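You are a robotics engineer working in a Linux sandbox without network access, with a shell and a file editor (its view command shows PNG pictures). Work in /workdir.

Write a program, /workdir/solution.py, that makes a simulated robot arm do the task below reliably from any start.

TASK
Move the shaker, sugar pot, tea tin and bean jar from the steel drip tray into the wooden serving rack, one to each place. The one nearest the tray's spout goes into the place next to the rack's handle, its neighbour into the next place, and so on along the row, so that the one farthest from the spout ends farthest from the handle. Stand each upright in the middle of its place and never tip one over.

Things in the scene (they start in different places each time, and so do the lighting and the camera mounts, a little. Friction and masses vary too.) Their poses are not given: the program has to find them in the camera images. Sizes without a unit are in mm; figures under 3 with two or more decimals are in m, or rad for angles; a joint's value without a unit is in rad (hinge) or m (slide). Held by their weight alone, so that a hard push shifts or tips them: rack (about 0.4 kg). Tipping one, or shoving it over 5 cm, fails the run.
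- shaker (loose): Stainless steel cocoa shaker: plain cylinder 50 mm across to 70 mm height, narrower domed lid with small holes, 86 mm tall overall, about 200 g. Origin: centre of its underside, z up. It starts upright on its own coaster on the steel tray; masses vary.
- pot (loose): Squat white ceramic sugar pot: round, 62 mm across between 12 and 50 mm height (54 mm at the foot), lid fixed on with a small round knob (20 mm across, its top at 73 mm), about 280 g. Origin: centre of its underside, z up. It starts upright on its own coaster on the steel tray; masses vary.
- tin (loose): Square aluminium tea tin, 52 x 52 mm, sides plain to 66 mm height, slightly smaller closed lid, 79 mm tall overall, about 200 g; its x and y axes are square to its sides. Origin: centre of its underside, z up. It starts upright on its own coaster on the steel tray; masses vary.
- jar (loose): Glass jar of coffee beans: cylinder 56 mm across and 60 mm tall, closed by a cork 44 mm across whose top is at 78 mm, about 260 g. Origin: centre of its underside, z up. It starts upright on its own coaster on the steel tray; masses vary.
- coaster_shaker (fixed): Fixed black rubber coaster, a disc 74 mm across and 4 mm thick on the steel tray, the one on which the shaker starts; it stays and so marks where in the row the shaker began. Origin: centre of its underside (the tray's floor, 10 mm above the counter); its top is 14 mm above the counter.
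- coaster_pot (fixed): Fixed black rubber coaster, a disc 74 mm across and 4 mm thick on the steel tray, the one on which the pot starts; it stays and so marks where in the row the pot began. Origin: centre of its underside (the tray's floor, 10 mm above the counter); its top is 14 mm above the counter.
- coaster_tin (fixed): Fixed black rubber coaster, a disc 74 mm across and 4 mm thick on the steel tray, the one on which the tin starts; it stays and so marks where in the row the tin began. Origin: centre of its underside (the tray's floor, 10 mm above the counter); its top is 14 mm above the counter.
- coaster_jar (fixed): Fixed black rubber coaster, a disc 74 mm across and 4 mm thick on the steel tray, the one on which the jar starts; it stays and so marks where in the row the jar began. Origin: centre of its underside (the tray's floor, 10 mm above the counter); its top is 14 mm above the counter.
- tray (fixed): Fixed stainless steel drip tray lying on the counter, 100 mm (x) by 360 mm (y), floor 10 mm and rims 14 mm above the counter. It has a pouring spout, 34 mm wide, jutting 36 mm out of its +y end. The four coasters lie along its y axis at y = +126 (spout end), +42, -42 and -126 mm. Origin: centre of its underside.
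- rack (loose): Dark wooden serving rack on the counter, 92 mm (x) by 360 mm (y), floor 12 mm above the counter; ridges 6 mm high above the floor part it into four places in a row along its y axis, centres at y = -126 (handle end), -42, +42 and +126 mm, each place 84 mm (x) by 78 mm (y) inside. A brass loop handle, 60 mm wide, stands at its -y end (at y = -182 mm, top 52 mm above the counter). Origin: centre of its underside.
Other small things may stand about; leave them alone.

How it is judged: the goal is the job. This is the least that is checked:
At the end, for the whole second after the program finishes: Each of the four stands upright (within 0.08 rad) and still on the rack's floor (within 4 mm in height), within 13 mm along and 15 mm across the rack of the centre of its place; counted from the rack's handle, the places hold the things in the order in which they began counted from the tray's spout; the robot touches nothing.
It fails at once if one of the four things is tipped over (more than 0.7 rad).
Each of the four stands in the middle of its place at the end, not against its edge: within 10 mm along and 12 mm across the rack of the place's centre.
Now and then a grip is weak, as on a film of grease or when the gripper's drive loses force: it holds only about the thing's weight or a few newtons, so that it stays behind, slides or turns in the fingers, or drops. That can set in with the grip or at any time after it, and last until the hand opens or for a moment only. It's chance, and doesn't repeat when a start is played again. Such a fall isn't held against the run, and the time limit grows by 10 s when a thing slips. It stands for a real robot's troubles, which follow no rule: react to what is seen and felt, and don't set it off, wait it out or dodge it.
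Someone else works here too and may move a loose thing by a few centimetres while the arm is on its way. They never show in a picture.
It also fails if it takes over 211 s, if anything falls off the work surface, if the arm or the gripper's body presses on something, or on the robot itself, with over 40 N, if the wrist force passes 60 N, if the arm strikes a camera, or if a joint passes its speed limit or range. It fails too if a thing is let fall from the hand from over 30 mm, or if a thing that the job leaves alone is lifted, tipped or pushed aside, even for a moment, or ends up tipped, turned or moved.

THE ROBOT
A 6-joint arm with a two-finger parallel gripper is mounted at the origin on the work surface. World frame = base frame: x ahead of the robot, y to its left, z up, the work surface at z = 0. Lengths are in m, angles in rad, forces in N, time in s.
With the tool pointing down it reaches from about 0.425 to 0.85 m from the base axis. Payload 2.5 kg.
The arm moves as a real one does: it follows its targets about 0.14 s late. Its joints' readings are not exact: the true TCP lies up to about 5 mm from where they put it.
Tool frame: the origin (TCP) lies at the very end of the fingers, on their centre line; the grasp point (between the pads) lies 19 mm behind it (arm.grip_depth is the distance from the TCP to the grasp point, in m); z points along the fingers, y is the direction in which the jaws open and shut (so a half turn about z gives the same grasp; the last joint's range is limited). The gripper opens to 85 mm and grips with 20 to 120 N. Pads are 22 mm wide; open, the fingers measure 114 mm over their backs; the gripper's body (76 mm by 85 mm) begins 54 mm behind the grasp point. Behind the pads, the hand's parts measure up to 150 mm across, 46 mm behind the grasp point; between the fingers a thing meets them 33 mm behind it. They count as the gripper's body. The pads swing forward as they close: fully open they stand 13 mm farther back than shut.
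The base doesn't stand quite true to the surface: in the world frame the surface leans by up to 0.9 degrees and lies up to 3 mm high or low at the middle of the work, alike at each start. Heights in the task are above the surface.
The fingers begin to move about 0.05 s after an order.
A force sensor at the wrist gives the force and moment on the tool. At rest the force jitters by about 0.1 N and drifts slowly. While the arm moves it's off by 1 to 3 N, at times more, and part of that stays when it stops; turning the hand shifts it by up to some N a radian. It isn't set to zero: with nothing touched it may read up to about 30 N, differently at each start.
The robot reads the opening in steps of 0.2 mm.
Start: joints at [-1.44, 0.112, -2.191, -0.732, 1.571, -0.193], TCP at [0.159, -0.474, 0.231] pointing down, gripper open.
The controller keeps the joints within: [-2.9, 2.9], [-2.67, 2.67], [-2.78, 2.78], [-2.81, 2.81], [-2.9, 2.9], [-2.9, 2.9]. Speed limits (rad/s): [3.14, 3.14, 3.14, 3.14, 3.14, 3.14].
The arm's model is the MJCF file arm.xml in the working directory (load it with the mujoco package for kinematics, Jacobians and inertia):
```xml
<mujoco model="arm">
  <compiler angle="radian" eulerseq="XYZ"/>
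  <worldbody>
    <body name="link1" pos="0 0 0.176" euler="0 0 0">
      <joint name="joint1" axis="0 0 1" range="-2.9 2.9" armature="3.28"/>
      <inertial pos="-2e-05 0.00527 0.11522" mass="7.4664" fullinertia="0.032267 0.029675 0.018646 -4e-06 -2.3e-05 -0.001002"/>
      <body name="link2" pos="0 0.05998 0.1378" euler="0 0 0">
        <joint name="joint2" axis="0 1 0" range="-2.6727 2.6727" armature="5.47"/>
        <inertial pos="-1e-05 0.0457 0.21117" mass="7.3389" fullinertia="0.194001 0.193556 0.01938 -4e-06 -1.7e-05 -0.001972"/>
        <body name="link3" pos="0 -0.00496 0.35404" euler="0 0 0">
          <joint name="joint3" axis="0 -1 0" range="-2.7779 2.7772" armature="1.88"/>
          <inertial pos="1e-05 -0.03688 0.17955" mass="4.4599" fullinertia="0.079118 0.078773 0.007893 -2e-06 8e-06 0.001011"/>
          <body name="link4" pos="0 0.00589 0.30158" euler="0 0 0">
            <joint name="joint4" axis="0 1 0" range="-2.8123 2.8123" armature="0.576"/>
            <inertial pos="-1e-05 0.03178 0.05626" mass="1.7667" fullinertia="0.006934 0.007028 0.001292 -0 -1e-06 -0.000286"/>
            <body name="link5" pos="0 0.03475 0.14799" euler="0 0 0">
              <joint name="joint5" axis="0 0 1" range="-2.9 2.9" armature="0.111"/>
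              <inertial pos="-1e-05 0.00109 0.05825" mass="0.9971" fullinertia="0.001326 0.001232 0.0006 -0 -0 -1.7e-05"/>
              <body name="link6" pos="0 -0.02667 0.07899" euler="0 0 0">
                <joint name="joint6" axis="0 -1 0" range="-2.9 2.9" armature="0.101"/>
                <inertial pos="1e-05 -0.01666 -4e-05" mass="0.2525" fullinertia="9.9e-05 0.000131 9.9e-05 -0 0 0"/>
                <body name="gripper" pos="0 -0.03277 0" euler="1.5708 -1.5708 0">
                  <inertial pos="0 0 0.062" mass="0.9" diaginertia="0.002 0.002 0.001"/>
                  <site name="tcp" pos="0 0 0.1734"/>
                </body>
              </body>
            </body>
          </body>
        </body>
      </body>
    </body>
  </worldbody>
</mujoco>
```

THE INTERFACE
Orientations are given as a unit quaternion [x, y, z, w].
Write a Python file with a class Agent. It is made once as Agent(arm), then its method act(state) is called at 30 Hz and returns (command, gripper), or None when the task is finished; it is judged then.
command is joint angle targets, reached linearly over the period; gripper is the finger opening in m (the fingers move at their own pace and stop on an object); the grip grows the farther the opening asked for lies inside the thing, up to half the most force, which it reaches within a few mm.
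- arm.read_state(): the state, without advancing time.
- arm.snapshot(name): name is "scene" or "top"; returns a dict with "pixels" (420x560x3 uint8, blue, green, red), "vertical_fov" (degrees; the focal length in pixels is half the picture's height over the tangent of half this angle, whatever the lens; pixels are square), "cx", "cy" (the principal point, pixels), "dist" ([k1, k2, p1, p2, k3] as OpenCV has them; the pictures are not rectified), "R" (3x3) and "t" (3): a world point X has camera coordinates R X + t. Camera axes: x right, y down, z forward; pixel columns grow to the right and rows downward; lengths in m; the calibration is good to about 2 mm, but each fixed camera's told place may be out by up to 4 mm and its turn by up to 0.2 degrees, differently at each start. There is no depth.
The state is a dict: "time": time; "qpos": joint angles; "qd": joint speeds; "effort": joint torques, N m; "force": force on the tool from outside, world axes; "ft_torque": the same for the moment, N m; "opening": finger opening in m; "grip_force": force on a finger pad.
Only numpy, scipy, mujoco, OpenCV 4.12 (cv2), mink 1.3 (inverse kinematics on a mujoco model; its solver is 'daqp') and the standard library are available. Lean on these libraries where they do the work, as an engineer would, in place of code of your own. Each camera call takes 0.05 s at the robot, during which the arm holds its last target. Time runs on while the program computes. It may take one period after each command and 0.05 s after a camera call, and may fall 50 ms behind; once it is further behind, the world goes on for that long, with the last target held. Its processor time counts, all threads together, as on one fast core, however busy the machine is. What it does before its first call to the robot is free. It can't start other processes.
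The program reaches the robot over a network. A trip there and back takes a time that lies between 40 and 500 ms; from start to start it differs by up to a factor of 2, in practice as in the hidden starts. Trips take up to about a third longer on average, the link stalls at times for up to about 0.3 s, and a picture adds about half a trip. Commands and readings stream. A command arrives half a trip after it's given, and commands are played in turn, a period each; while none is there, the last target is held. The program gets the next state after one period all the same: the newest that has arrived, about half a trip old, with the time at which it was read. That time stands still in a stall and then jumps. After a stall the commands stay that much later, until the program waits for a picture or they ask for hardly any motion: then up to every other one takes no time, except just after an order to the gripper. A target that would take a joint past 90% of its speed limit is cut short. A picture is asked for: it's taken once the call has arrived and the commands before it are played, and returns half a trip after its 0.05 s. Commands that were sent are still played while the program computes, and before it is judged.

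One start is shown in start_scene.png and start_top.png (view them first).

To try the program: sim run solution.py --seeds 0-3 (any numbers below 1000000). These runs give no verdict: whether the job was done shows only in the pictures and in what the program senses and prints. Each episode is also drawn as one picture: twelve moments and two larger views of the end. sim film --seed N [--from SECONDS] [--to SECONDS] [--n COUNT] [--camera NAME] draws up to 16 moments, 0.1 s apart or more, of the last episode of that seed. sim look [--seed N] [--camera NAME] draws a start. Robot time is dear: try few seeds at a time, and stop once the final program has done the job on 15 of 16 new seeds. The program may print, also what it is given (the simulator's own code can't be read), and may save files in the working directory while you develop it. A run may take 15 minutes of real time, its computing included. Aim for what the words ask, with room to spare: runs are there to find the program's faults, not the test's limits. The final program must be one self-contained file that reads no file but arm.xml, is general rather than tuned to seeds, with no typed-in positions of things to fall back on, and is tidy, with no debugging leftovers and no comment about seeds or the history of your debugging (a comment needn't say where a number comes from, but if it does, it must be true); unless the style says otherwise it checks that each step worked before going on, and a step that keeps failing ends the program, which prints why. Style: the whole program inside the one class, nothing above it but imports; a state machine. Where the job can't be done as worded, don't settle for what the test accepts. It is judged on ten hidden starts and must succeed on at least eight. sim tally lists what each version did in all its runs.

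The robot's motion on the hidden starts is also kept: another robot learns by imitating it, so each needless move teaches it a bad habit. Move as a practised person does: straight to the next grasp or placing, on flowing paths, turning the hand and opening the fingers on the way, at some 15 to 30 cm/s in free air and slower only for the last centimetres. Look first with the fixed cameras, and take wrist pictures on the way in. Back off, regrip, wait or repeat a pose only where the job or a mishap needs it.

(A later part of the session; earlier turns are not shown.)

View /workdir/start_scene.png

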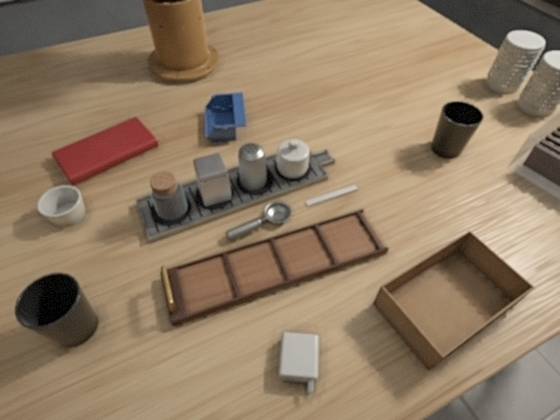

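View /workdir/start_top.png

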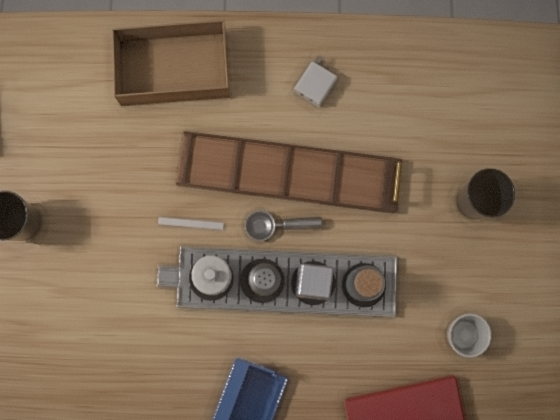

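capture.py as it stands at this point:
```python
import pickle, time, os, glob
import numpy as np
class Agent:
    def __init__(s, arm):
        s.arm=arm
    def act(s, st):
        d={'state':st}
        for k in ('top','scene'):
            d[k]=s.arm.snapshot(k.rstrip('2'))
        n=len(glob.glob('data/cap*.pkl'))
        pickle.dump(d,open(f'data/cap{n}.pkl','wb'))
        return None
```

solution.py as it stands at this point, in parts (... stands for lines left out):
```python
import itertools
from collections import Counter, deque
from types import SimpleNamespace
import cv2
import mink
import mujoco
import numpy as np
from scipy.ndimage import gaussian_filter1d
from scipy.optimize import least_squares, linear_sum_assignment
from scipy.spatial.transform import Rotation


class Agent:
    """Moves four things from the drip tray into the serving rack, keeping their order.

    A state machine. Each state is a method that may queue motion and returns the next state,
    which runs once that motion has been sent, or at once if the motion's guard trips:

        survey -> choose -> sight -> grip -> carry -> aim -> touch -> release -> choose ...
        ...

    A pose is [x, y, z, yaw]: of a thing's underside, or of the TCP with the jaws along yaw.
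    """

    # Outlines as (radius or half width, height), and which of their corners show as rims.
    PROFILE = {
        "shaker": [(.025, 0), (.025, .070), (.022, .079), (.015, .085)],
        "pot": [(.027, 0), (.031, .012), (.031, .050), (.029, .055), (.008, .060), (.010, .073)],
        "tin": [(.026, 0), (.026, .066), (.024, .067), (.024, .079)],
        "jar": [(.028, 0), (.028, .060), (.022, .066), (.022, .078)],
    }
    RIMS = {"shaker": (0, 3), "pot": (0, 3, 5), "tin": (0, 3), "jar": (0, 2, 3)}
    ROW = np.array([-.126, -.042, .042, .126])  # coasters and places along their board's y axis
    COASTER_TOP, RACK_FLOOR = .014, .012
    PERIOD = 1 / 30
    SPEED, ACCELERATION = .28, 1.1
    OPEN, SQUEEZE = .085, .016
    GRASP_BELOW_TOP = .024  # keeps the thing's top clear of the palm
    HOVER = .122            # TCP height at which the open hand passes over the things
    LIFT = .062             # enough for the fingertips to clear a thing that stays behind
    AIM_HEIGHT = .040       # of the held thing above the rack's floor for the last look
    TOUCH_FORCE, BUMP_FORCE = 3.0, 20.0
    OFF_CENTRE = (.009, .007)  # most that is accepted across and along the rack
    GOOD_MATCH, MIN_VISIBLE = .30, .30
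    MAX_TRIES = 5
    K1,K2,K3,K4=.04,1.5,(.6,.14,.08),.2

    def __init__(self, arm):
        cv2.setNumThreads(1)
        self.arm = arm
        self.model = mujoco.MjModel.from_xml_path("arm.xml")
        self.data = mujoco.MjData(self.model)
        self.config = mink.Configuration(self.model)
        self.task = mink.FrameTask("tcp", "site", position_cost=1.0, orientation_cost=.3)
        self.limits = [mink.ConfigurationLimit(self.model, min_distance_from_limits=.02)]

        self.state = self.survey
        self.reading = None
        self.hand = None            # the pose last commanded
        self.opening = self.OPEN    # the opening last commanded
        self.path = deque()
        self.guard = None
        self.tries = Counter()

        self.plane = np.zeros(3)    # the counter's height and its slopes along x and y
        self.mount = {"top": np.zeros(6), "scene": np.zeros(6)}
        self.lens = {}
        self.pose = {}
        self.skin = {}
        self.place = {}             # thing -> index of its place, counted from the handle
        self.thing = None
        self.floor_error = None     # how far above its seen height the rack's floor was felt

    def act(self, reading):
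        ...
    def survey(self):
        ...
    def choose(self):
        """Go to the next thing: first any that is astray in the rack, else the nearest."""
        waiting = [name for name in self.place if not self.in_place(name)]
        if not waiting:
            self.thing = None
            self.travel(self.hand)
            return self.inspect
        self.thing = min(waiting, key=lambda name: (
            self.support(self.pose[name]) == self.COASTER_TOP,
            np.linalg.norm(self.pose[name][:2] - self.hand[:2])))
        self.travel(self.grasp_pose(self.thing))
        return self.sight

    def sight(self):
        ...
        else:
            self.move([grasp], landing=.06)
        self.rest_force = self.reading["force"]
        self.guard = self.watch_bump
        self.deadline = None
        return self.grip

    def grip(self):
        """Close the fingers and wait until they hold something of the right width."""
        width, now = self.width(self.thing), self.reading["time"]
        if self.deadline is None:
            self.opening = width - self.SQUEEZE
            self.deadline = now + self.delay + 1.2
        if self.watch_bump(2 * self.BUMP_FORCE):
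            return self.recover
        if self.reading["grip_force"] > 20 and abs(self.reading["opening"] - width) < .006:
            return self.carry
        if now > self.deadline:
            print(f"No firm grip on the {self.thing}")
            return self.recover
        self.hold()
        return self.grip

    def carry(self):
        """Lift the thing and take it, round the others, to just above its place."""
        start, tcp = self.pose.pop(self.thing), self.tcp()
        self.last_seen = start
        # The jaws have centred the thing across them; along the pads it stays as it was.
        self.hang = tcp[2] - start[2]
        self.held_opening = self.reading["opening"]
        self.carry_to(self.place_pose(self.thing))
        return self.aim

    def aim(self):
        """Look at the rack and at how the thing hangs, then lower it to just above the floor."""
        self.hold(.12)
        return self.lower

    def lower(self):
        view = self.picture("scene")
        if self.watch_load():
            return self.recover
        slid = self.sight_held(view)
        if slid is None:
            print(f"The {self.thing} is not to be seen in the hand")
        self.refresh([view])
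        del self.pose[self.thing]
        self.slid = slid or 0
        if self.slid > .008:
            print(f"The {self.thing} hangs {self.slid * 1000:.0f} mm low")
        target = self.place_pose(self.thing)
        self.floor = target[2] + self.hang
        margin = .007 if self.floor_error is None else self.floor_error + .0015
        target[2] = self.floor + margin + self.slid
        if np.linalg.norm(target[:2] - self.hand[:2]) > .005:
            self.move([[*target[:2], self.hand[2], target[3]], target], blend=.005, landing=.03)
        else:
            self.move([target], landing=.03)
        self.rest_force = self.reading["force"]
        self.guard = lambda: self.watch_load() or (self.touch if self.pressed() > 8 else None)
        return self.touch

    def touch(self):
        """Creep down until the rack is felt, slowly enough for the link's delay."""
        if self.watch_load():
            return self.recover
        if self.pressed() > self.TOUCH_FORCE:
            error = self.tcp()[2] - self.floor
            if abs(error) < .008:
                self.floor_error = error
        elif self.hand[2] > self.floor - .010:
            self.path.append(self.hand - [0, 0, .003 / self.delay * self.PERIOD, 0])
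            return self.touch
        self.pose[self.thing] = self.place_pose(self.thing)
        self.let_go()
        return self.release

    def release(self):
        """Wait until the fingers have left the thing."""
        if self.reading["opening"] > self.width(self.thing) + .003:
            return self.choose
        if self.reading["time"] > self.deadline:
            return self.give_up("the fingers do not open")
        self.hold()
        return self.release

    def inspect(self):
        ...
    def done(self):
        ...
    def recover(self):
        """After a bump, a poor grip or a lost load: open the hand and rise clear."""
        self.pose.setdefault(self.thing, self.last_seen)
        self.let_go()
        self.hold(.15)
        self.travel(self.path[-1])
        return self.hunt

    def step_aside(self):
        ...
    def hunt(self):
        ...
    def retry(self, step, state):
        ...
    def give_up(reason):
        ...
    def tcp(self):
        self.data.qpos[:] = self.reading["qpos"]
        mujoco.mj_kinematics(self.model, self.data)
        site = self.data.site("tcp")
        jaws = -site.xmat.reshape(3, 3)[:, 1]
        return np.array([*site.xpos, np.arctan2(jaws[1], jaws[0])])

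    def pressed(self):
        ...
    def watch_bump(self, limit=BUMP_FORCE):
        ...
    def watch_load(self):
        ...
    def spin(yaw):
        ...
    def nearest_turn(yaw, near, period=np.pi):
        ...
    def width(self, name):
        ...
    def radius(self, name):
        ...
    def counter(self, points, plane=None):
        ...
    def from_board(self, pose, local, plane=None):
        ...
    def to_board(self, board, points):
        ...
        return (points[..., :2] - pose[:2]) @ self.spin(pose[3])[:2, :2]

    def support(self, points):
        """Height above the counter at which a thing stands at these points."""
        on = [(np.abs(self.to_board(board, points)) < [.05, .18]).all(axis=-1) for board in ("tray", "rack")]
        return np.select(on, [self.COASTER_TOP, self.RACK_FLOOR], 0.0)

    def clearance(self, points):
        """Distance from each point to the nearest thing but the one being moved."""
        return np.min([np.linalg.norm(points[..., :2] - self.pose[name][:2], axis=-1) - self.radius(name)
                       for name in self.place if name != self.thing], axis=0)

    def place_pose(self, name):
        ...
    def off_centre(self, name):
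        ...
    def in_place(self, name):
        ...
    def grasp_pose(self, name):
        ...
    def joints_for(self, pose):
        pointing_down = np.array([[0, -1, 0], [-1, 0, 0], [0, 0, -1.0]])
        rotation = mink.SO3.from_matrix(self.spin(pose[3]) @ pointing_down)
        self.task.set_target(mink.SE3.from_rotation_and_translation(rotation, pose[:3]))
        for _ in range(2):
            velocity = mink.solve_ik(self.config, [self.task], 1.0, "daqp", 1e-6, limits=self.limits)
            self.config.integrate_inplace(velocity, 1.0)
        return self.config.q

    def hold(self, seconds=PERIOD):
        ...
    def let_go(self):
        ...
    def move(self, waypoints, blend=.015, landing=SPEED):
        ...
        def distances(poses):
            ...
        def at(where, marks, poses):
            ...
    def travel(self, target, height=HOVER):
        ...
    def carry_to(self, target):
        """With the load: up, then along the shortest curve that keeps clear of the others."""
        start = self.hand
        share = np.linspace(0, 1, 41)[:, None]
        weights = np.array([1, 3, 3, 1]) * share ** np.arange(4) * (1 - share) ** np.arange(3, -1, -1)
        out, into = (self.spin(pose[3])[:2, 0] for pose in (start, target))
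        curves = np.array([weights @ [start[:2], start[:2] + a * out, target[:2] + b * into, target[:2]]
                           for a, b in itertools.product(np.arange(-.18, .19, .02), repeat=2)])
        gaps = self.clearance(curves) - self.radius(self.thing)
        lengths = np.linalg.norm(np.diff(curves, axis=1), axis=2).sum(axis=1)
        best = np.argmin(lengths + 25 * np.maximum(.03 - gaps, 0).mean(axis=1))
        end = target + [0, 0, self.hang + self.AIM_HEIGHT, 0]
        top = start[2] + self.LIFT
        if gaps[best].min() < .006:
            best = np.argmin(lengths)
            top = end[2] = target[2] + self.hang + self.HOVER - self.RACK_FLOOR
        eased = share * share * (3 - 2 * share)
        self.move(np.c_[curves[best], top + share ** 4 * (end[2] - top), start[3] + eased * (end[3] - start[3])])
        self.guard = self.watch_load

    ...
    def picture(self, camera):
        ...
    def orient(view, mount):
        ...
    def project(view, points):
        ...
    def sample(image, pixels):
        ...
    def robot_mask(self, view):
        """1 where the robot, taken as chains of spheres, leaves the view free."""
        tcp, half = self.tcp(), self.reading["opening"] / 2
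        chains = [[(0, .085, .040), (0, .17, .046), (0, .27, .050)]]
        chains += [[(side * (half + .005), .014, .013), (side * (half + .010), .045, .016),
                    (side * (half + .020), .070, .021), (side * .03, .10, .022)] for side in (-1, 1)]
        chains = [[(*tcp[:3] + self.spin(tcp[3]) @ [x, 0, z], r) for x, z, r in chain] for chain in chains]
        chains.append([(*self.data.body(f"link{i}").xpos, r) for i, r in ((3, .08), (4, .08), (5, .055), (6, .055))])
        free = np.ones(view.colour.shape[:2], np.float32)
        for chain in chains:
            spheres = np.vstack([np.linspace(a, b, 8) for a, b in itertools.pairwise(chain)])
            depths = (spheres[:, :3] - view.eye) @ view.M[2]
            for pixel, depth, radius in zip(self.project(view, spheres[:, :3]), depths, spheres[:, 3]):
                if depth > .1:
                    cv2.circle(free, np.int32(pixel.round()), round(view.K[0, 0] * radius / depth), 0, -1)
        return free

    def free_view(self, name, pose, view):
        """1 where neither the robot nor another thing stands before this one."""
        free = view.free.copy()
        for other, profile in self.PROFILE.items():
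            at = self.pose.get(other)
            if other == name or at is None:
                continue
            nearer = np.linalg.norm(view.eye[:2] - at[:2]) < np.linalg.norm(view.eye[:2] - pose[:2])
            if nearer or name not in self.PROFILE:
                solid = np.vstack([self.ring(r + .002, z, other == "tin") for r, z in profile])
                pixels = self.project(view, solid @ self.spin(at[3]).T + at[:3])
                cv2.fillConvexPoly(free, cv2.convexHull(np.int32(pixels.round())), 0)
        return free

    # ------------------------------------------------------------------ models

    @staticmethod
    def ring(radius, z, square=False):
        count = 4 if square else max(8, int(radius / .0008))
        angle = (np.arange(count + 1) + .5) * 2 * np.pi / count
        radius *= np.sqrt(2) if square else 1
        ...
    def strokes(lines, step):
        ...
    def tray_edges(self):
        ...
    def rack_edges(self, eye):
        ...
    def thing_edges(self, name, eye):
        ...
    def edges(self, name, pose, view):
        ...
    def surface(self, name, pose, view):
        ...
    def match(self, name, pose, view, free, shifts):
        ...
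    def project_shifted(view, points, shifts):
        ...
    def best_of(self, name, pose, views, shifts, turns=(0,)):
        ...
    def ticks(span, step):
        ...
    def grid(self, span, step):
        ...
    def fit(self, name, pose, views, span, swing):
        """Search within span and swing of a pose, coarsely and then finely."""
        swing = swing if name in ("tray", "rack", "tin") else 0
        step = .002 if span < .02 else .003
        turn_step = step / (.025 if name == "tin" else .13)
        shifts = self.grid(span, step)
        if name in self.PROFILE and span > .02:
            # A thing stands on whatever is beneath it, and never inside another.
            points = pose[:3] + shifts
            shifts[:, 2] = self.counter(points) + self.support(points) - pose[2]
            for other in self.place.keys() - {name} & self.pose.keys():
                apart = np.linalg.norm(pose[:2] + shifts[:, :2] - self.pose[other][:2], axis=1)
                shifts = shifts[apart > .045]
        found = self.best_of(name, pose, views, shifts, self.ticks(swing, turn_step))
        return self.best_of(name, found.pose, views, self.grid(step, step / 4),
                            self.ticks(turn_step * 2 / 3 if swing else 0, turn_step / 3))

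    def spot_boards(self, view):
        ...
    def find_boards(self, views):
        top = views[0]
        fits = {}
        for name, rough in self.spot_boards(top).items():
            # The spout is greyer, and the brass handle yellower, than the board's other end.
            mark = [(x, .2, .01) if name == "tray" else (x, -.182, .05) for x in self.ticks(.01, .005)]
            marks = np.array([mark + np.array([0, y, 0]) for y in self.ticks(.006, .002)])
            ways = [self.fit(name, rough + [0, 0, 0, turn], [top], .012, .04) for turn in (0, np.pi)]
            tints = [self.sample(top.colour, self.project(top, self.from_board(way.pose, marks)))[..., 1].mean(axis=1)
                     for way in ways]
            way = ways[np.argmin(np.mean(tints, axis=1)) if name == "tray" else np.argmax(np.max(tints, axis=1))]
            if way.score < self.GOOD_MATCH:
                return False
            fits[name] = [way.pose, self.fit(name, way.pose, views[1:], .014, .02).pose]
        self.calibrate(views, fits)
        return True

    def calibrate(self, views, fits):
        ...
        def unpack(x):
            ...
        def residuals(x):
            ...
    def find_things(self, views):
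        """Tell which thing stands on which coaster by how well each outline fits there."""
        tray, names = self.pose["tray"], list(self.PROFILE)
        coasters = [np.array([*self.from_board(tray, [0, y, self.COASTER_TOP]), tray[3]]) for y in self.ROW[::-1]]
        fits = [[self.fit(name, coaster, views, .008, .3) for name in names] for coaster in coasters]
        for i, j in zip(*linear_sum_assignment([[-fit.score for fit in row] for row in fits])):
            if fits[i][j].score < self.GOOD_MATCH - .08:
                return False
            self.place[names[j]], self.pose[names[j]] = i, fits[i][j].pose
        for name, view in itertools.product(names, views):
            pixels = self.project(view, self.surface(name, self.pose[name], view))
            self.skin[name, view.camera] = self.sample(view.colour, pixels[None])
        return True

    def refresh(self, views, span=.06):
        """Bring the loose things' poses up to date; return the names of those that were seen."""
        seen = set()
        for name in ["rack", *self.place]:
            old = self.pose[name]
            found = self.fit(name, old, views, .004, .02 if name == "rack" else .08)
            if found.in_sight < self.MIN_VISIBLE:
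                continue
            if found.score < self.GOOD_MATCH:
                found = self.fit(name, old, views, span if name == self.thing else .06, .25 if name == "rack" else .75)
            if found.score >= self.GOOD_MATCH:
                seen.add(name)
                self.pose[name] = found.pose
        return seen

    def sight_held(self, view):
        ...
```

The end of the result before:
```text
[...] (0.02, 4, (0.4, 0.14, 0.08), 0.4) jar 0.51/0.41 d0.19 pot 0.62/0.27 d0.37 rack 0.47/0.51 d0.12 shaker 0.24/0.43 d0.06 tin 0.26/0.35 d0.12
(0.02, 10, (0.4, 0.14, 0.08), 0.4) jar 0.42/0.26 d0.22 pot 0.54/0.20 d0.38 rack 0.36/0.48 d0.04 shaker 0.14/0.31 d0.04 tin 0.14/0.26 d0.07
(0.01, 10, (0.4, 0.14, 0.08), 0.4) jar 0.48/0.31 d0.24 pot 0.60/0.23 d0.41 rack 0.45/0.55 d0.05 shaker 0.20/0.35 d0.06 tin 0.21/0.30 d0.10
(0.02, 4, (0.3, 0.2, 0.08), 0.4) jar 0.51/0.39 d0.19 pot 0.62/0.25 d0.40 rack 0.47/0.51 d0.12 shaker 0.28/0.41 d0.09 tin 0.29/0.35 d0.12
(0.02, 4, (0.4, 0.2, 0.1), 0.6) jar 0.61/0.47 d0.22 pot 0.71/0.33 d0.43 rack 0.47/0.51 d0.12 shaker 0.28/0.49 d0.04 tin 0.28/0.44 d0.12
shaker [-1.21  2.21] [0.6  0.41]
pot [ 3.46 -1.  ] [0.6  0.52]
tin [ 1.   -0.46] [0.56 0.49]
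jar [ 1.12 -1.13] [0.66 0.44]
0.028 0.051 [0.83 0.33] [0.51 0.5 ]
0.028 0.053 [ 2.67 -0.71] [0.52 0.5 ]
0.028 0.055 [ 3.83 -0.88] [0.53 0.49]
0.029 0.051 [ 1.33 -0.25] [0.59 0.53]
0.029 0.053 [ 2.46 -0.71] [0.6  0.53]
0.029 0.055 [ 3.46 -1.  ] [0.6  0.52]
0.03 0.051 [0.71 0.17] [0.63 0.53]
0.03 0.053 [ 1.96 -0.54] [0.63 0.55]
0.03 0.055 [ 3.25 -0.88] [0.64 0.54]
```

```bash
cd /workdir; python - <<'E'
s=open('solution.py').read()
def rep(a,b):
    global s
    assert s.count(a)==1,(s.count(a),a); s=s.replace(a,b)
def between(a,b,new):
    global s
    i=s.index(a); j=s.index(b,i) if b else len(s); s=s[:i]+new+s[j:]
rep('(.029, .055)','(.030, .052)')
rep('K1,K2,K3,K4=.04,1.5,(.6,.14,.08),.2','K1,K2,K3,K4=.02,4,(.35,.2,.08),.3')
rep('GOOD_MATCH, MIN_VISIBLE = .30, .30','GOOD_MATCH, MIN_VISIBLE = .22, .30')
rep("< self.GOOD_MATCH - .08","< self.GOOD_MATCH")
between('    def refresh(',None,'''    def track(self, name, views, span):
        """Find a loose thing again: where it was, unless it fits clearly better elsewhere."""
        old, rack = self.pose[name], name == "rack"
        here = self.fit(name, old, views, .006, .02 if rack else .08)
        if here.in_sight < .45 and name not in ("rack", self.thing):
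            return here
        there = self.fit(name, old, views, span, 0)
        if np.linalg.norm(there.pose[:2] - old[:2]) > .008 or here.score < self.GOOD_MATCH + .1:
            there = self.fit(name, there.pose, views, .03 if rack else .012, .25 if rack else .75)
            if there.score > here.score + .04 and there.in_sight > .7 * here.in_sight:
                return there
        return here

    def refresh(self, views, span=.06):
        """Bring the loose things' poses up to date; return the names of those that were seen."""
        seen = set()
        for name in [name for name in ("rack", *self.place) if name in self.pose]:
            found = self.track(name, views, span if name == self.thing else .06)
            if found.score < self.GOOD_MATCH or found.in_sight < (self.MIN_VISIBLE if name == "rack" else .45):
                continue
            seen.add(name)
            moved = np.linalg.norm(found.pose[:2] - self.pose[name][:2])
            if moved > .01:
                print(f"The {name} is {moved * 1000:.0f} mm from where it was")
            if name != "rack" or moved > .004 or abs(found.pose[3] - self.pose[name][3]) > .02:
                self.pose[name] = found.pose
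        return seen

    def sight_held(self, view):
        """How far the thing has slid down in the fingers; 0 if that can't be made out."""
        pose = self.tcp() - [0, 0, self.hang, 0]
        shifts = np.array(list(itertools.product([0], self.ticks(.004, .001), np.arange(-.04, .006, .001))))
        found = self.best_of(self.thing, pose, [view], shifts @ self.spin(pose[3]).T)
        self.note = found, pose
        return max(0, pose[2] - found.pose[2]) if found.score > self.GOOD_MATCH - .05 else 0
''')
between('    def grip(','    def release(','''    def grip(self):
        """Close the fingers and wait until they hold something of the right width."""
        width, now = self.width(self.thing), self.reading["time"]
        if self.deadline is None:
            self.opening = width - self.SQUEEZE
            self.deadline = now + self.delay + 1.2
        if self.watch_bump(2 * self.BUMP_FORCE):
            return self.recover
        if self.reading["grip_force"] > 20 and abs(self.reading["opening"] - width) < .006:
            return self.carry
        if now > self.deadline:
            print(f"No firm grip on the {self.thing}")
            return self.recover
        if self.aligned:
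            self.hold()
            return self.grip
        self.hold(.35)
        return self.align

    def align(self):
        """Once: the jaws have centred the thing, so its picture shows where the hand truly is."""
        self.aligned = True
        found = self.fit(self.thing, self.pose[self.thing], [self.picture("scene")], .01, 0)
        if found.score > self.GOOD_MATCH and self.reading["grip_force"] > 20:
            jaws = self.spin(self.hand[3])[:, 0]
            self.bias = jaws * np.clip(jaws @ (found.pose - self.tcp())[:3], -.007, .007)
            self.hand = self.hand + [*self.bias, 0]
        return self.grip

    def carry(self):
        """Lift the thing and take it, round the others, to just above its place."""
        self.origin = self.pose.pop(self.thing)
        self.hang = self.tcp()[2] - self.origin[2]
        self.carry_to(self.place_pose(self.thing))
        return self.aim

    def aim(self):
        """Look at the rack and at how the thing hangs, then lower it to just above the floor."""
        view = self.picture("scene")
        if self.watch_load():
            return self.recover
        slid = self.sight_held(view)
        if slid > .008:
            print(f"The {self.thing} hangs {slid * 1000:.0f} mm low")
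        self.mask_thing(view, view.free, self.thing, self.tcp() - [0, 0, self.hang + slid, 0])
        self.refresh([view])
        self.goal = self.place_pose(self.thing)
        self.floor = self.goal[2] + self.hang
        margin = .006 if self.floor_error is None else self.floor_error + .0015
        above = np.array([*self.goal[:2], self.floor + margin + max(0, slid - .002), self.goal[3]])
        if np.linalg.norm(above[:2] - self.hand[:2]) > .005:
            self.move([[*above[:2], self.hand[2], above[3]], above], blend=.005, landing=.04)
        else:
            self.move([above], landing=.04)
        self.rest_force = self.reading["force"]
        self.guard = lambda: self.watch_load() or (self.touch if self.pressed() > 8 else None)
        return self.touch

    def touch(self):
        """Creep down until the rack is felt, slowly enough for the link's delay."""
        if self.watch_load():
            return self.recover
        if self.pressed() > self.TOUCH_FORCE:
            error = self.tcp()[2] - self.floor
            if abs(error) < .008:
                self.floor_error = error
        elif self.hand[2] > self.floor - .010:
            self.path.append(self.hand - [0, 0, .003 / self.delay * self.PERIOD, 0])
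            return self.touch
        self.pose[self.thing] = self.goal
        self.let_go()
        return self.release

''')
rep('self.pose.setdefault(self.thing, self.last_seen)','self.pose.setdefault(self.thing, self.origin)')
rep("        self.thing = None\n        self.floor_error","        self.thing = None\n        self.bias = np.zeros(3)     # where the cameras see the TCP, less where the joints put it\n        self.aligned = False\n        self.floor_error")
rep("return np.array([*site.xpos, np","return np.array([*site.xpos + self.bias, np")
rep("rotation, pose[:3]))","rotation, pose[:3] - self.bias))")
rep("        self.guard = self.watch_load\n","        self.hold(.1)\n        self.guard = self.watch_load\n")
between('    def free_view(','    # ------------------------------------------------------------------ models','''    def mask_thing(self, view, free, name, pose):
        solid = np.vstack([self.ring(radius + .002, z, name == "tin") for radius, z in self.PROFILE[name]])
        pixels = self.project(view, solid @ self.spin(pose[3]).T + pose[:3])
        cv2.fillConvexPoly(free, cv2.convexHull(np.int32(pixels.round())), 0)

    def free_view(self, name, pose, view):
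        """1 where neither the robot nor another thing stands before this one."""
        free = view.free.copy()
        distance = np.linalg.norm(view.eye[:2] - pose[:2]) if name in self.PROFILE else np.inf
        for other in self.others(name):
            if np.linalg.norm(view.eye[:2] - self.pose[other][:2]) < distance:
                self.mask_thing(view, free, other, self.pose[other])
        return free

''')
rep("for other in self.place.keys() - {name} & self.pose.keys():","for other in self.others(name):")
rep('''    def clearance(self''','''    def others(self, name):
        return [other for other in self.PROFILE if other != name and other in self.pose]

    def clearance(self''')
rep("for name in self.place if name != self.thing]","for name in self.others(self.thing)]")
rep("(0, .17, .046), (0, .27, .050)]]","(0, .17, .043), (0, .27, .045)]]")
rep("(5, .055), (6, .055)","(5, .05), (6, .045)")
rep("(side * (half + .020), .070, .021)","(side * (half + .024), .065, .021)")
open('solution.py','w').write(s)
E
cat > mkdev.py <<'E'
s=open('solution.py').read().replace('class Agent:','class Base:').replace('cv2.setNumThreads(1)','cv2.setNumThreads(1)')
s+='''

import pickle, time
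class Spy:
    def __init__(s,arm,o): s.arm=arm; s.o=o; s.grip_depth=arm.grip_depth
    def read_state(s): return s.arm.read_state()
    def snapshot(s,k):
        d=s.arm.snapshot(k); o=s.o
        o.pics.append(dict(cam=k,shot=d,st=s.arm.read_state(),state=o.state.__name__,thing=o.thing,pose={n:p.copy() for n,p in o.pose.items()},bias=o.bias.copy(),hang=getattr(o,'hang',0))); return d
class Agent(Base):
    def __init__(s,arm):
        s.pics=[]; s.log=[]; super().__init__(Spy(arm,s))
    def act(s,st):
        r=super().act(st)
        s.log.append((st,s.hand.copy(),s.opening,s.state.__name__ if s.state else None,s.thing))
        if r is None or (st['time']>150 and len(s.log)%300==0):
            key=int(abs(s.log[0][0]['force'][0])*1e4)
            pickle.dump(dict(pics=s.pics,log=s.log,pose=s.pose),open(f'data/run_{key}.pkl','wb')); print('saved',key,'delay',round(s.delay,2),'bias',(s.bias*1e3).round(1),'plane',(s.plane*1e3).round(1))
        return r
    def sight_held(s,v):
        r=super().sight_held(v); f,p=s.note; print('  held',s.thing,((f.pose-p)*1e3).round(1)[:3],round(f.score,2),round(f.in_sight,2),'t',round(s.reading['time'],1)); return r
    def touch(s):
        r=super().touch()
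        if r!=s.touch: print('  touch',round((s.tcp()[2]-s.floor)*1e3,1),round(s.pressed(),1))
        return r
'''
open('dev.py','w').write(s)
E
python mkdev.py; sim run dev.py --seeds 2-5
```

```text
seed 2: ran (45.33 s, 1.11 s of it while the program computed)
  peaks (forces smoothed over 0.04 s; joint_speed as a share of its limit): {'wrist_N': 20.78, 'joint_speed': 0.33}; upsets: ['rack was moved 19 mm at 7.8 s']
  printed:
    From the spout: jar, pot, shaker, tin
      held tin [-0.1  1.   0. ] 0.3 0.56 t 9.2
    The rack is 21 mm from where it was
      touch 1.7 3.1
    The jar has slipped out
      held pot [-0.1  1.  -2. ] 0.73 0.47 t 23.4
      touch 0.8 4.4
      held jar [-0.4  3.  -5. ] 0.53 0.51 t 31.2
      touch 0.5 3.4
      held shaker [-0.5  4.  -8. ] 0.59 0.58 t 39.6
      touch 1.3 3.5
    Place 1: jar, +2 mm along, +4 mm across
    Place 2: pot, +0 mm along, +4 mm across
    Place 3: shaker, +1 mm along, +2 mm across
    Place 4: tin, +2 mm along, -3 mm across
    Done
    saved 3520 delay 0.57 bias [0.5 0.  0. ] plane [ 0.5 25.8  0.7]
seed 3: ran (40.83 s, 0.8 s of it while the program computed)
  peaks (forces smoothed over 0.04 s; joint_speed as a share of its limit): {'wrist_N': 21.09, 'joint_speed': 0.34}; upsets: ['rack was moved 25 mm at 3.7 s']
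  printed:
    From the spout: shaker, jar, pot, tin
    The rack is 25 mm from where it was
      held tin [-0.2 -2.   3. ] 0.32 0.62 t 9.5
      touch 5.3 3.1
      held shaker [0. 0. 0.] 0.37 0.66 t 18.0
      touch 3.6 3.2
      held pot [-0.4 -4.   1. ] 0.68 0.47 t 26.7
      touch 1.8 3.5
      held jar [0.1 1.  0. ] 0.52 0.51 t 35.5
      touch 1.8 3.4
    Place 1: shaker, -0 mm along, +0 mm across
    Place 2: jar, -1 mm along, +1 mm across
    Place 3: pot, -1 mm along, +0 mm across
    Place 4: tin, -1 mm along, -1 mm across
    Done
    saved 42816 delay 0.64 bias [1.  0.1 0. ] plane [ 0.3 27.9  1.1]
seed 4: ran (49.52 s, 1.93 s of it while the program computed)
  peaks (forces smoothed over 0.04 s; joint_speed as a share of its limit): {'wrist_N': 13.83, 'joint_speed': 0.32}
  printed:
    From the spout: jar, tin, pot, shaker
      held shaker [-0.2 -2.   5. ] 0.5 0.45 t 8.1
      touch 3.4 3.2
      held jar [0.3 3.  4. ] 0.49 0.39 t 16.1
      touch 2.9 3.5
      held pot [-0.1 -1.   2. ] 0.66 0.39 t 23.8
      touch 3.3 3.9
    Bumped into something at the tin
    Bumped into something at the tin
    Bumped into something at the tin
      held tin [0. 0. 4.] 0.45 0.45 t 44.8
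      touch 3.4 3.1
    Place 1: jar, +1 mm along, +1 mm across
    Place 2: tin, +1 mm along, -2 mm across
    Place 3: pot, +1 mm along, -1 mm across
    Place 4: shaker, +3 mm along, +2 mm across
    Done
    saved 106507 delay 0.54 bias [-2.8  0.4 -0. ] plane [-0.2  2.4  2.7]
seed 5: ran (61.7 s, 2.02 s of it while the program computed)
  peaks (forces smoothed over 0.04 s; joint_speed as a share of its limit): {'wrist_N': 19.8, 'joint_speed': 0.32}
  printed:
    From the spout: tin, jar, pot, shaker
      held shaker [-0.3 -2.  -3. ] 0.4 0.56 t 9.5
      touch 3.3 3.3
      held tin [0.4 3.  1. ] 0.46 0.61 t 18.5
      touch 1.5 3.6
    Bumped into something at the pot
    Bumped into something at the pot
    Bumped into something at the pot
    Bumped into something at the pot
      held pot [ 0.4  3.  -4. ] 0.61 0.47 t 47.8
      touch 2.7 3.7
      held jar [ 0.6  4.  -3. ] 0.61 0.48 t 56.1
      touch 2.6 3.3
    Place 1: tin, +7 mm along, -2 mm across
    Place 2: jar, +4 mm along, +3 mm across
    Place 3: pot, +7 mm along, +3 mm across
    Place 4: shaker, +5 mm along, +1 mm across
    Done
    saved 20903 delay 0.64 bias [-3.3  0.2 -0. ] plane [ 0.1 31.4 -2.5]
seed 2 drawn, picture: /workdir/pics/film_18_2.png
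seed 3 drawn, picture: /workdir/pics/film_18_3.png
seed 4 drawn, picture: /workdir/pics/film_18_4.png
seed 5 drawn, picture: /workdir/pics/film_18_5.png
4 run
```

```bash
cd /workdir; cat > a2.py <<'E'
import pickle,sys,numpy as np,mujoco
np.set_printoptions(suppress=True,linewidth=170,precision=1)
m=mujoco.MjModel.from_xml_path('arm.xml');d=mujoco.MjData(m)
def fk(q): d.qpos[:]=q; mujoco.mj_forward(m,d); return d.site_xpos[0].copy()
R=pickle.load(open(f'data/run_{sys.argv[1]}.pkl','rb')); t0,t1=map(float,sys.argv[2:4]); step=int(sys.argv[4]) if len(sys.argv)>4 else 2
for st,h,o,s,th in R['log'][::step]:
    if t0<st['time']<t1: print(round(st['time'],2),s,th,h[:3]*1e3,fk(st['qpos'])*1e3,st['force'],round(o*1e3),round(st['opening']*1e3,1),round(st['grip_force'],1))
E
python a2.py 106507 27 32; echo; python a2.py 3520 14 19
```

View /workdir/pics/film_18_2.png

```text
27.04 sight tin [483.5  46.4 122.6] [615.   29.  128.8] [-10.7   0.3  -3.1] 85 85.0 0.0
27.11 sight tin [479.8  46.9 121.8] [597.2  31.4 131.3] [-12.4   1.   -3.5] 85 85.0 0.0
27.18 sight tin [479.   47.  121.7] [579.   33.8 132.7] [-11.8   2.2  -3.8] 85 85.0 0.0
27.91 grip tin [479.   47.  120.4] [482.9  46.4 123.2] [-10.8   0.1  -2.9] 85 85.0 0.0
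27.98 grip tin [479.   47.  115.5] [482.7  46.4 122.9] [-10.8   0.1  -3.2] 85 85.0 0.0
28.04 grip tin [478.9  47.  105.8] [482.4  46.4 122.5] [-11.1  -0.1  -3.3] 85 85.0 0.0
28.11 grip tin [478.8  47.   91.6] [482.2  46.6 122.2] [-10.8   0.1  -3.2] 85 85.0 0.0
28.18 grip tin [478.7  47.   76.7] [482.1  46.6 122. ] [-11.2   0.   -3.1] 85 85.0 0.0
28.24 grip tin [478.6  47.   65.9] [482.   46.6 121.9] [-10.9  -0.1  -3.2] 85 85.0 0.0
28.31 grip tin [478.6  47.   59.6] [482.   46.6 121.8] [-10.7  -0.2  -3.1] 85 85.0 0.0
28.38 grip tin [478.6  47.   55.4] [482.2  46.7 121.6] [-10.8  -0.4  -2.8] 85 85.0 0.0
28.44 grip tin [478.5  47.   51.8] [482.8  46.7 119.7] [-10.4   0.7  -2.1] 85 85.0 0.0
28.51 grip tin [478.5  47.   50.1] [483.3  46.6 114.2] [-11.6   0.1  -2.7] 85 85.0 0.0
28.57 grip tin [478.5  47.   49.9] [483.6  46.6 104.1] [-11.4   0.2  -1.9] 36 85.0 0.0
28.64 grip tin [478.5  47.   49.9] [483.1  46.6  90.3] [-10.9  -0.7  -0.9] 36 85.0 0.0
28.71 grip tin [478.5  47.   49.9] [481.9  46.6  76.2] [-11.   -0.6  -2.9] 36 85.0 0.0
28.77 grip tin [478.5  47.   49.9] [480.9  46.7  65.6] [-10.7   0.   -4.5] 36 85.0 0.0
28.84 grip tin [478.5  47.   49.9] [480.2  46.8  58.6] [-10.8   0.5  -3.9] 36 85.0 0.0
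28.91 grip tin [478.5  47.   49.9] [480.2  46.9  54. ] [-10.5   0.8  -3.7] 36 85.0 0.0
28.98 grip tin [478.5  47.   49.9] [480.4  46.8  51.1] [-11.4   0.3  -3.8] 36 85.0 0.0
29.04 grip tin [478.5  47.   49.9] [480.8  46.8  50.1] [-11.    0.2  -3.1] 36 79.4 0.0
29.11 grip tin [478.5  47.   49.9] [481.2  46.8  50.1] [-10.6   0.4  -3. ] 36 70.5 0.0
29.18 grip tin [478.5  47.   49.9] [481.5  46.7  50.4] [-10.6   0.4  -2.9] 36 61.1 0.0
29.24 hunt tin [478.5  47.   49.9] [481.8  46.7  50.7] [-35.5   1.7  36.4] 85 51.3 48.2
29.31 hunt tin [478.5  47.   49.9] [482.1  46.9  50.9] [-9.5  0.9 -1. ] 85 51.1 67.1
29.38 hunt tin [478.5  47.   50.3] [482.1  46.8  50.9] [-11.3   0.3  -1.6] 85 51.1 67.0
29.44 hunt tin [478.5  47.   53.1] [482.1  46.8  50.9] [-12.3   0.7   0.1] 85 51.1 67.1
29.51 hunt tin [478.5  47.   60.3] [482.1  46.8  50.9] [-13.7   0.6   2.9] 85 51.1 67.3
29.57 hunt tin [478.5  47.   72.5] [482.1  46.8  50.9] [-14.1   0.4   3.8] 85 51.1 67.3
29.64 hunt tin [478.5  47.   88.7] [482.1  46.8  50.9] [-14.    0.5   3.7] 85 51.1 67.3
29.71 hunt tin [478.5  47.  103.7] [481.6  46.7  50.2] [-10.5  -0.2  -3.4] 85 56.9 0.0
29.77 hunt tin [478.5  47.  114.3] [481.8  46.8  50.3] [-10.4  -0.1  -2.8] 85 66.5 0.0
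29.84 hunt tin [478.5  47.  119.9] [481.5  46.7  50.1] [-11.   -0.4  -3.1] 85 75.6 0.0
29.91 hunt tin [478.5  47.  121.5] [480.9  46.7  50.3] [-11.   -0.3  -3.7] 85 84.1 0.0
29.98 sight tin [478.8  47.  121.7] [480.5  46.8  53.7] [-10.1  -0.3  -3.7] 85 85.0 0.0
31.62 sight tin [479.7  47.  121.7] [481.3  46.6 121.6] [-10.9   0.1  -3.3] 85 85.0 0.0
31.69 sight tin [480.   47.  121.7] [481.3  46.6 121.6] [-11.   -0.   -3.3] 85 85.0 0.0

14.21 grip jar [658.1  73.7 120.9] [657.   74.3 124. ] [ -0.6  -3.7 -13. ] 85 85.0 0.0
14.28 grip jar [658.1  73.7 113.7] [657.2  74.1 124. ] [ -0.5  -3.6 -13.1] 85 85.0 0.0
14.34 grip jar [658.1  73.6 101.5] [657.3  74.  124. ] [ -0.3  -3.4 -13.3] 85 85.0 0.0
14.41 grip jar [658.1  73.5  86. ] [657.4  73.9 124. ] [ -0.3  -3.7 -13. ] 85 85.0 0.0
14.47 grip jar [658.1  73.4  72.7] [657.5  73.9 124. ] [ -0.4  -3.6 -13. ] 85 85.0 0.0
14.54 grip jar [658.1  73.3  64. ] [657.5  73.8 124. ] [ -0.7  -3.6 -13.1] 85 85.0 0.0
14.61 grip jar [658.1  73.3  59. ] [657.5  73.8 124. ] [ -0.4  -3.5 -12.9] 85 85.0 0.0
14.68 grip jar [658.1  73.3  55. ] [657.5  73.8 123.6] [ -0.3  -3.3 -12.4] 85 85.0 0.0
14.74 grip jar [658.1  73.3  52.1] [658.   73.8 121.7] [ -0.7  -3.6 -11.9] 85 85.0 0.0
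14.81 grip jar [658.1  73.3  51.3] [659.5  73.8 117.3] [ -0.3  -3.6 -11.3] 85 85.0 0.0
14.88 grip jar [658.1  73.3  51.3] [659.8  73.6 107.1] [ -0.4  -3.8 -12.1] 40 85.0 0.0
14.94 grip jar [658.1  73.3  51.3] [658.8  73.5  92.4] [ -2.   -5.4 -13.1] 40 85.0 0.0
15.01 grip jar [658.1  73.3  51.3] [657.5  73.4  77.6] [ -1.3  -4.5 -13.3] 40 85.0 0.0
15.07 grip jar [658.1  73.3  51.3] [656.6  73.3  66.4] [ -0.5  -4.  -13.8] 40 85.0 0.0
15.14 grip jar [658.1  73.3  51.3] [656.5  73.3  59.7] [ -0.5  -3.5 -13.1] 40 85.0 0.0
15.21 grip jar [658.1  73.3  51.3] [656.8  73.3  55.8] [ -0.   -2.7 -13.6] 40 85.0 0.0
15.28 grip jar [658.1  73.3  51.3] [656.9  73.3  53. ] [ -1.   -3.6 -13.3] 40 85.0 0.0
15.34 grip jar [658.1  73.3  51.3] [657.1  73.3  51.8] [ -0.5  -3.4 -13. ] 40 79.4 0.0
15.41 grip jar [658.1  73.3  51.3] [657.6  73.3  51.8] [ -0.3  -3.7 -12.6] 40 70.5 0.0
15.47 grip jar [658.1  73.3  51.3] [658.   73.2  52.1] [ -0.6  -3.8 -12.4] 40 61.1 0.0
15.54 aim jar [658.1  73.3  51.6] [658.5  73.4  53.1] [ -1.2  -3.  -14.5] 40 54.2 64.2
15.61 aim jar [658.1  73.3  54.4] [658.8  73.2  53. ] [ -0.4  -3.4 -13.4] 40 54.2 64.3
15.68 aim jar [658.1  73.3  61.7] [658.8  73.2  52.9] [ -0.1  -3.6 -11.6] 40 54.2 64.5
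15.74 aim jar [658.1  73.2  73.8] [658.9  73.2  52.9] [-1.  -3.1 -9.5] 40 54.2 64.8
15.81 aim jar [657.6  73.2  88.8] [658.7  73.2  52.5] [  0.4  -3.5 -11.5] 40 55.5 15.4
15.88 aim jar [655.3  72.8 101. ] [658.6  73.2  52.2] [  0.2  -3.2 -12.3] 40 55.8 6.5
15.94 aim jar [650.3  71.9 108.2] [658.5  73.2  52.1] [  0.9  -3.3 -12.1] 40 55.8 6.2
16.01 aim jar [641.2  69.7 111.8] [658.5  73.2  52.1] [  1.4  -3.4 -12.4] 40 55.8 6.2
16.07 aim jar [627.4  65.  113.1] [658.3  73.2  51.9] [  1.8  -3.2 -12. ] 40 55.8 6.1
16.14 aim jar [611.3  57.1 113.2] [656.5  73.2  51.9] [ -0.1  -3.5 -14.5] 40 55.8 6.4
16.21 aim jar [596.1  46.5 113.1] [655.1  73.3  56.3] [  0.9  -3.7 -15.8] 40 55.8 4.7
16.27 aim jar [582.4  33.9 112.9] [655.3  73.2  67.1] [ -1.3  -4.2 -13.9] 40 55.8 2.2
16.34 aim jar [570.1  19.9 112.6] [656.   73.2  81.5] [  1.2  -4.  -11.1] 40 48.8 0.0
16.41 aim jar [559.    4.9 112. ] [655.6  72.9  95.5] [  1.3  -4.2 -11.8] 40 41.0 0.0
16.48 hunt jar [559.    4.9 112. ] [652.   72.1 105.5] [  0.6  -4.2 -12.5] 85 39.9 0.0
16.54 hunt jar [559.    4.9 112. ] [643.6  70.3 110.3] [  0.3  -4.5 -11.9] 85 39.9 0.0
16.61 hunt jar [559.    4.9 113.2] [630.9  66.4 111.9] [  0.2  -2.8 -13.1] 85 39.9 0.0
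16.68 hunt jar [559.    4.9 117.2] [616.4  59.7 112.6] [ -1.6  -2.8 -13.3] 85 39.9 0.0
16.74 hunt jar [559.    4.9 120.7] [601.4  50.2 112.7] [ -2.2  -3.7 -11.8] 85 39.9 0.0
16.81 hunt jar [559.    4.9 121.4] [587.5  38.5 112.8] [ -1.2  -4.1 -12.5] 85 39.9 0.0
18.56 sight pot [560.2   4.7 121.9] [558.5   4.9 121.4] [ -0.4  -3.7 -13.1] 85 85.0 0.0
18.62 sight pot [564.6   4.  123.7] [558.5   4.9 121.4] [ -0.3  -3.8 -13. ] 85 85.0 0.0
18.69 sight pot [573.7   2.4 127. ] [558.5   4.9 121.4] [ -0.4  -3.7 -13. ] 85 85.0 0.0
18.76 sight pot [587.5  -0.1 131. ] [558.5   4.9 121.4] [ -0.6  -3.5 -13. ] 85 85.0 0.0
18.82 sight pot [604.8  -3.1 133.7] [558.6   4.9 121.6] [ -0.2  -3.5 -13. ] 85 85.0 0.0
18.89 sight pot [623.   -6.3 133.8] [558.6   4.9 121.5] [ -0.4  -3.5 -13. ] 85 85.0 0.0
18.96 sight pot [639.8  -9.3 131.4] [558.6   4.9 121.6] [ -0.3  -3.4 -13. ] 85 85.0 0.0
```

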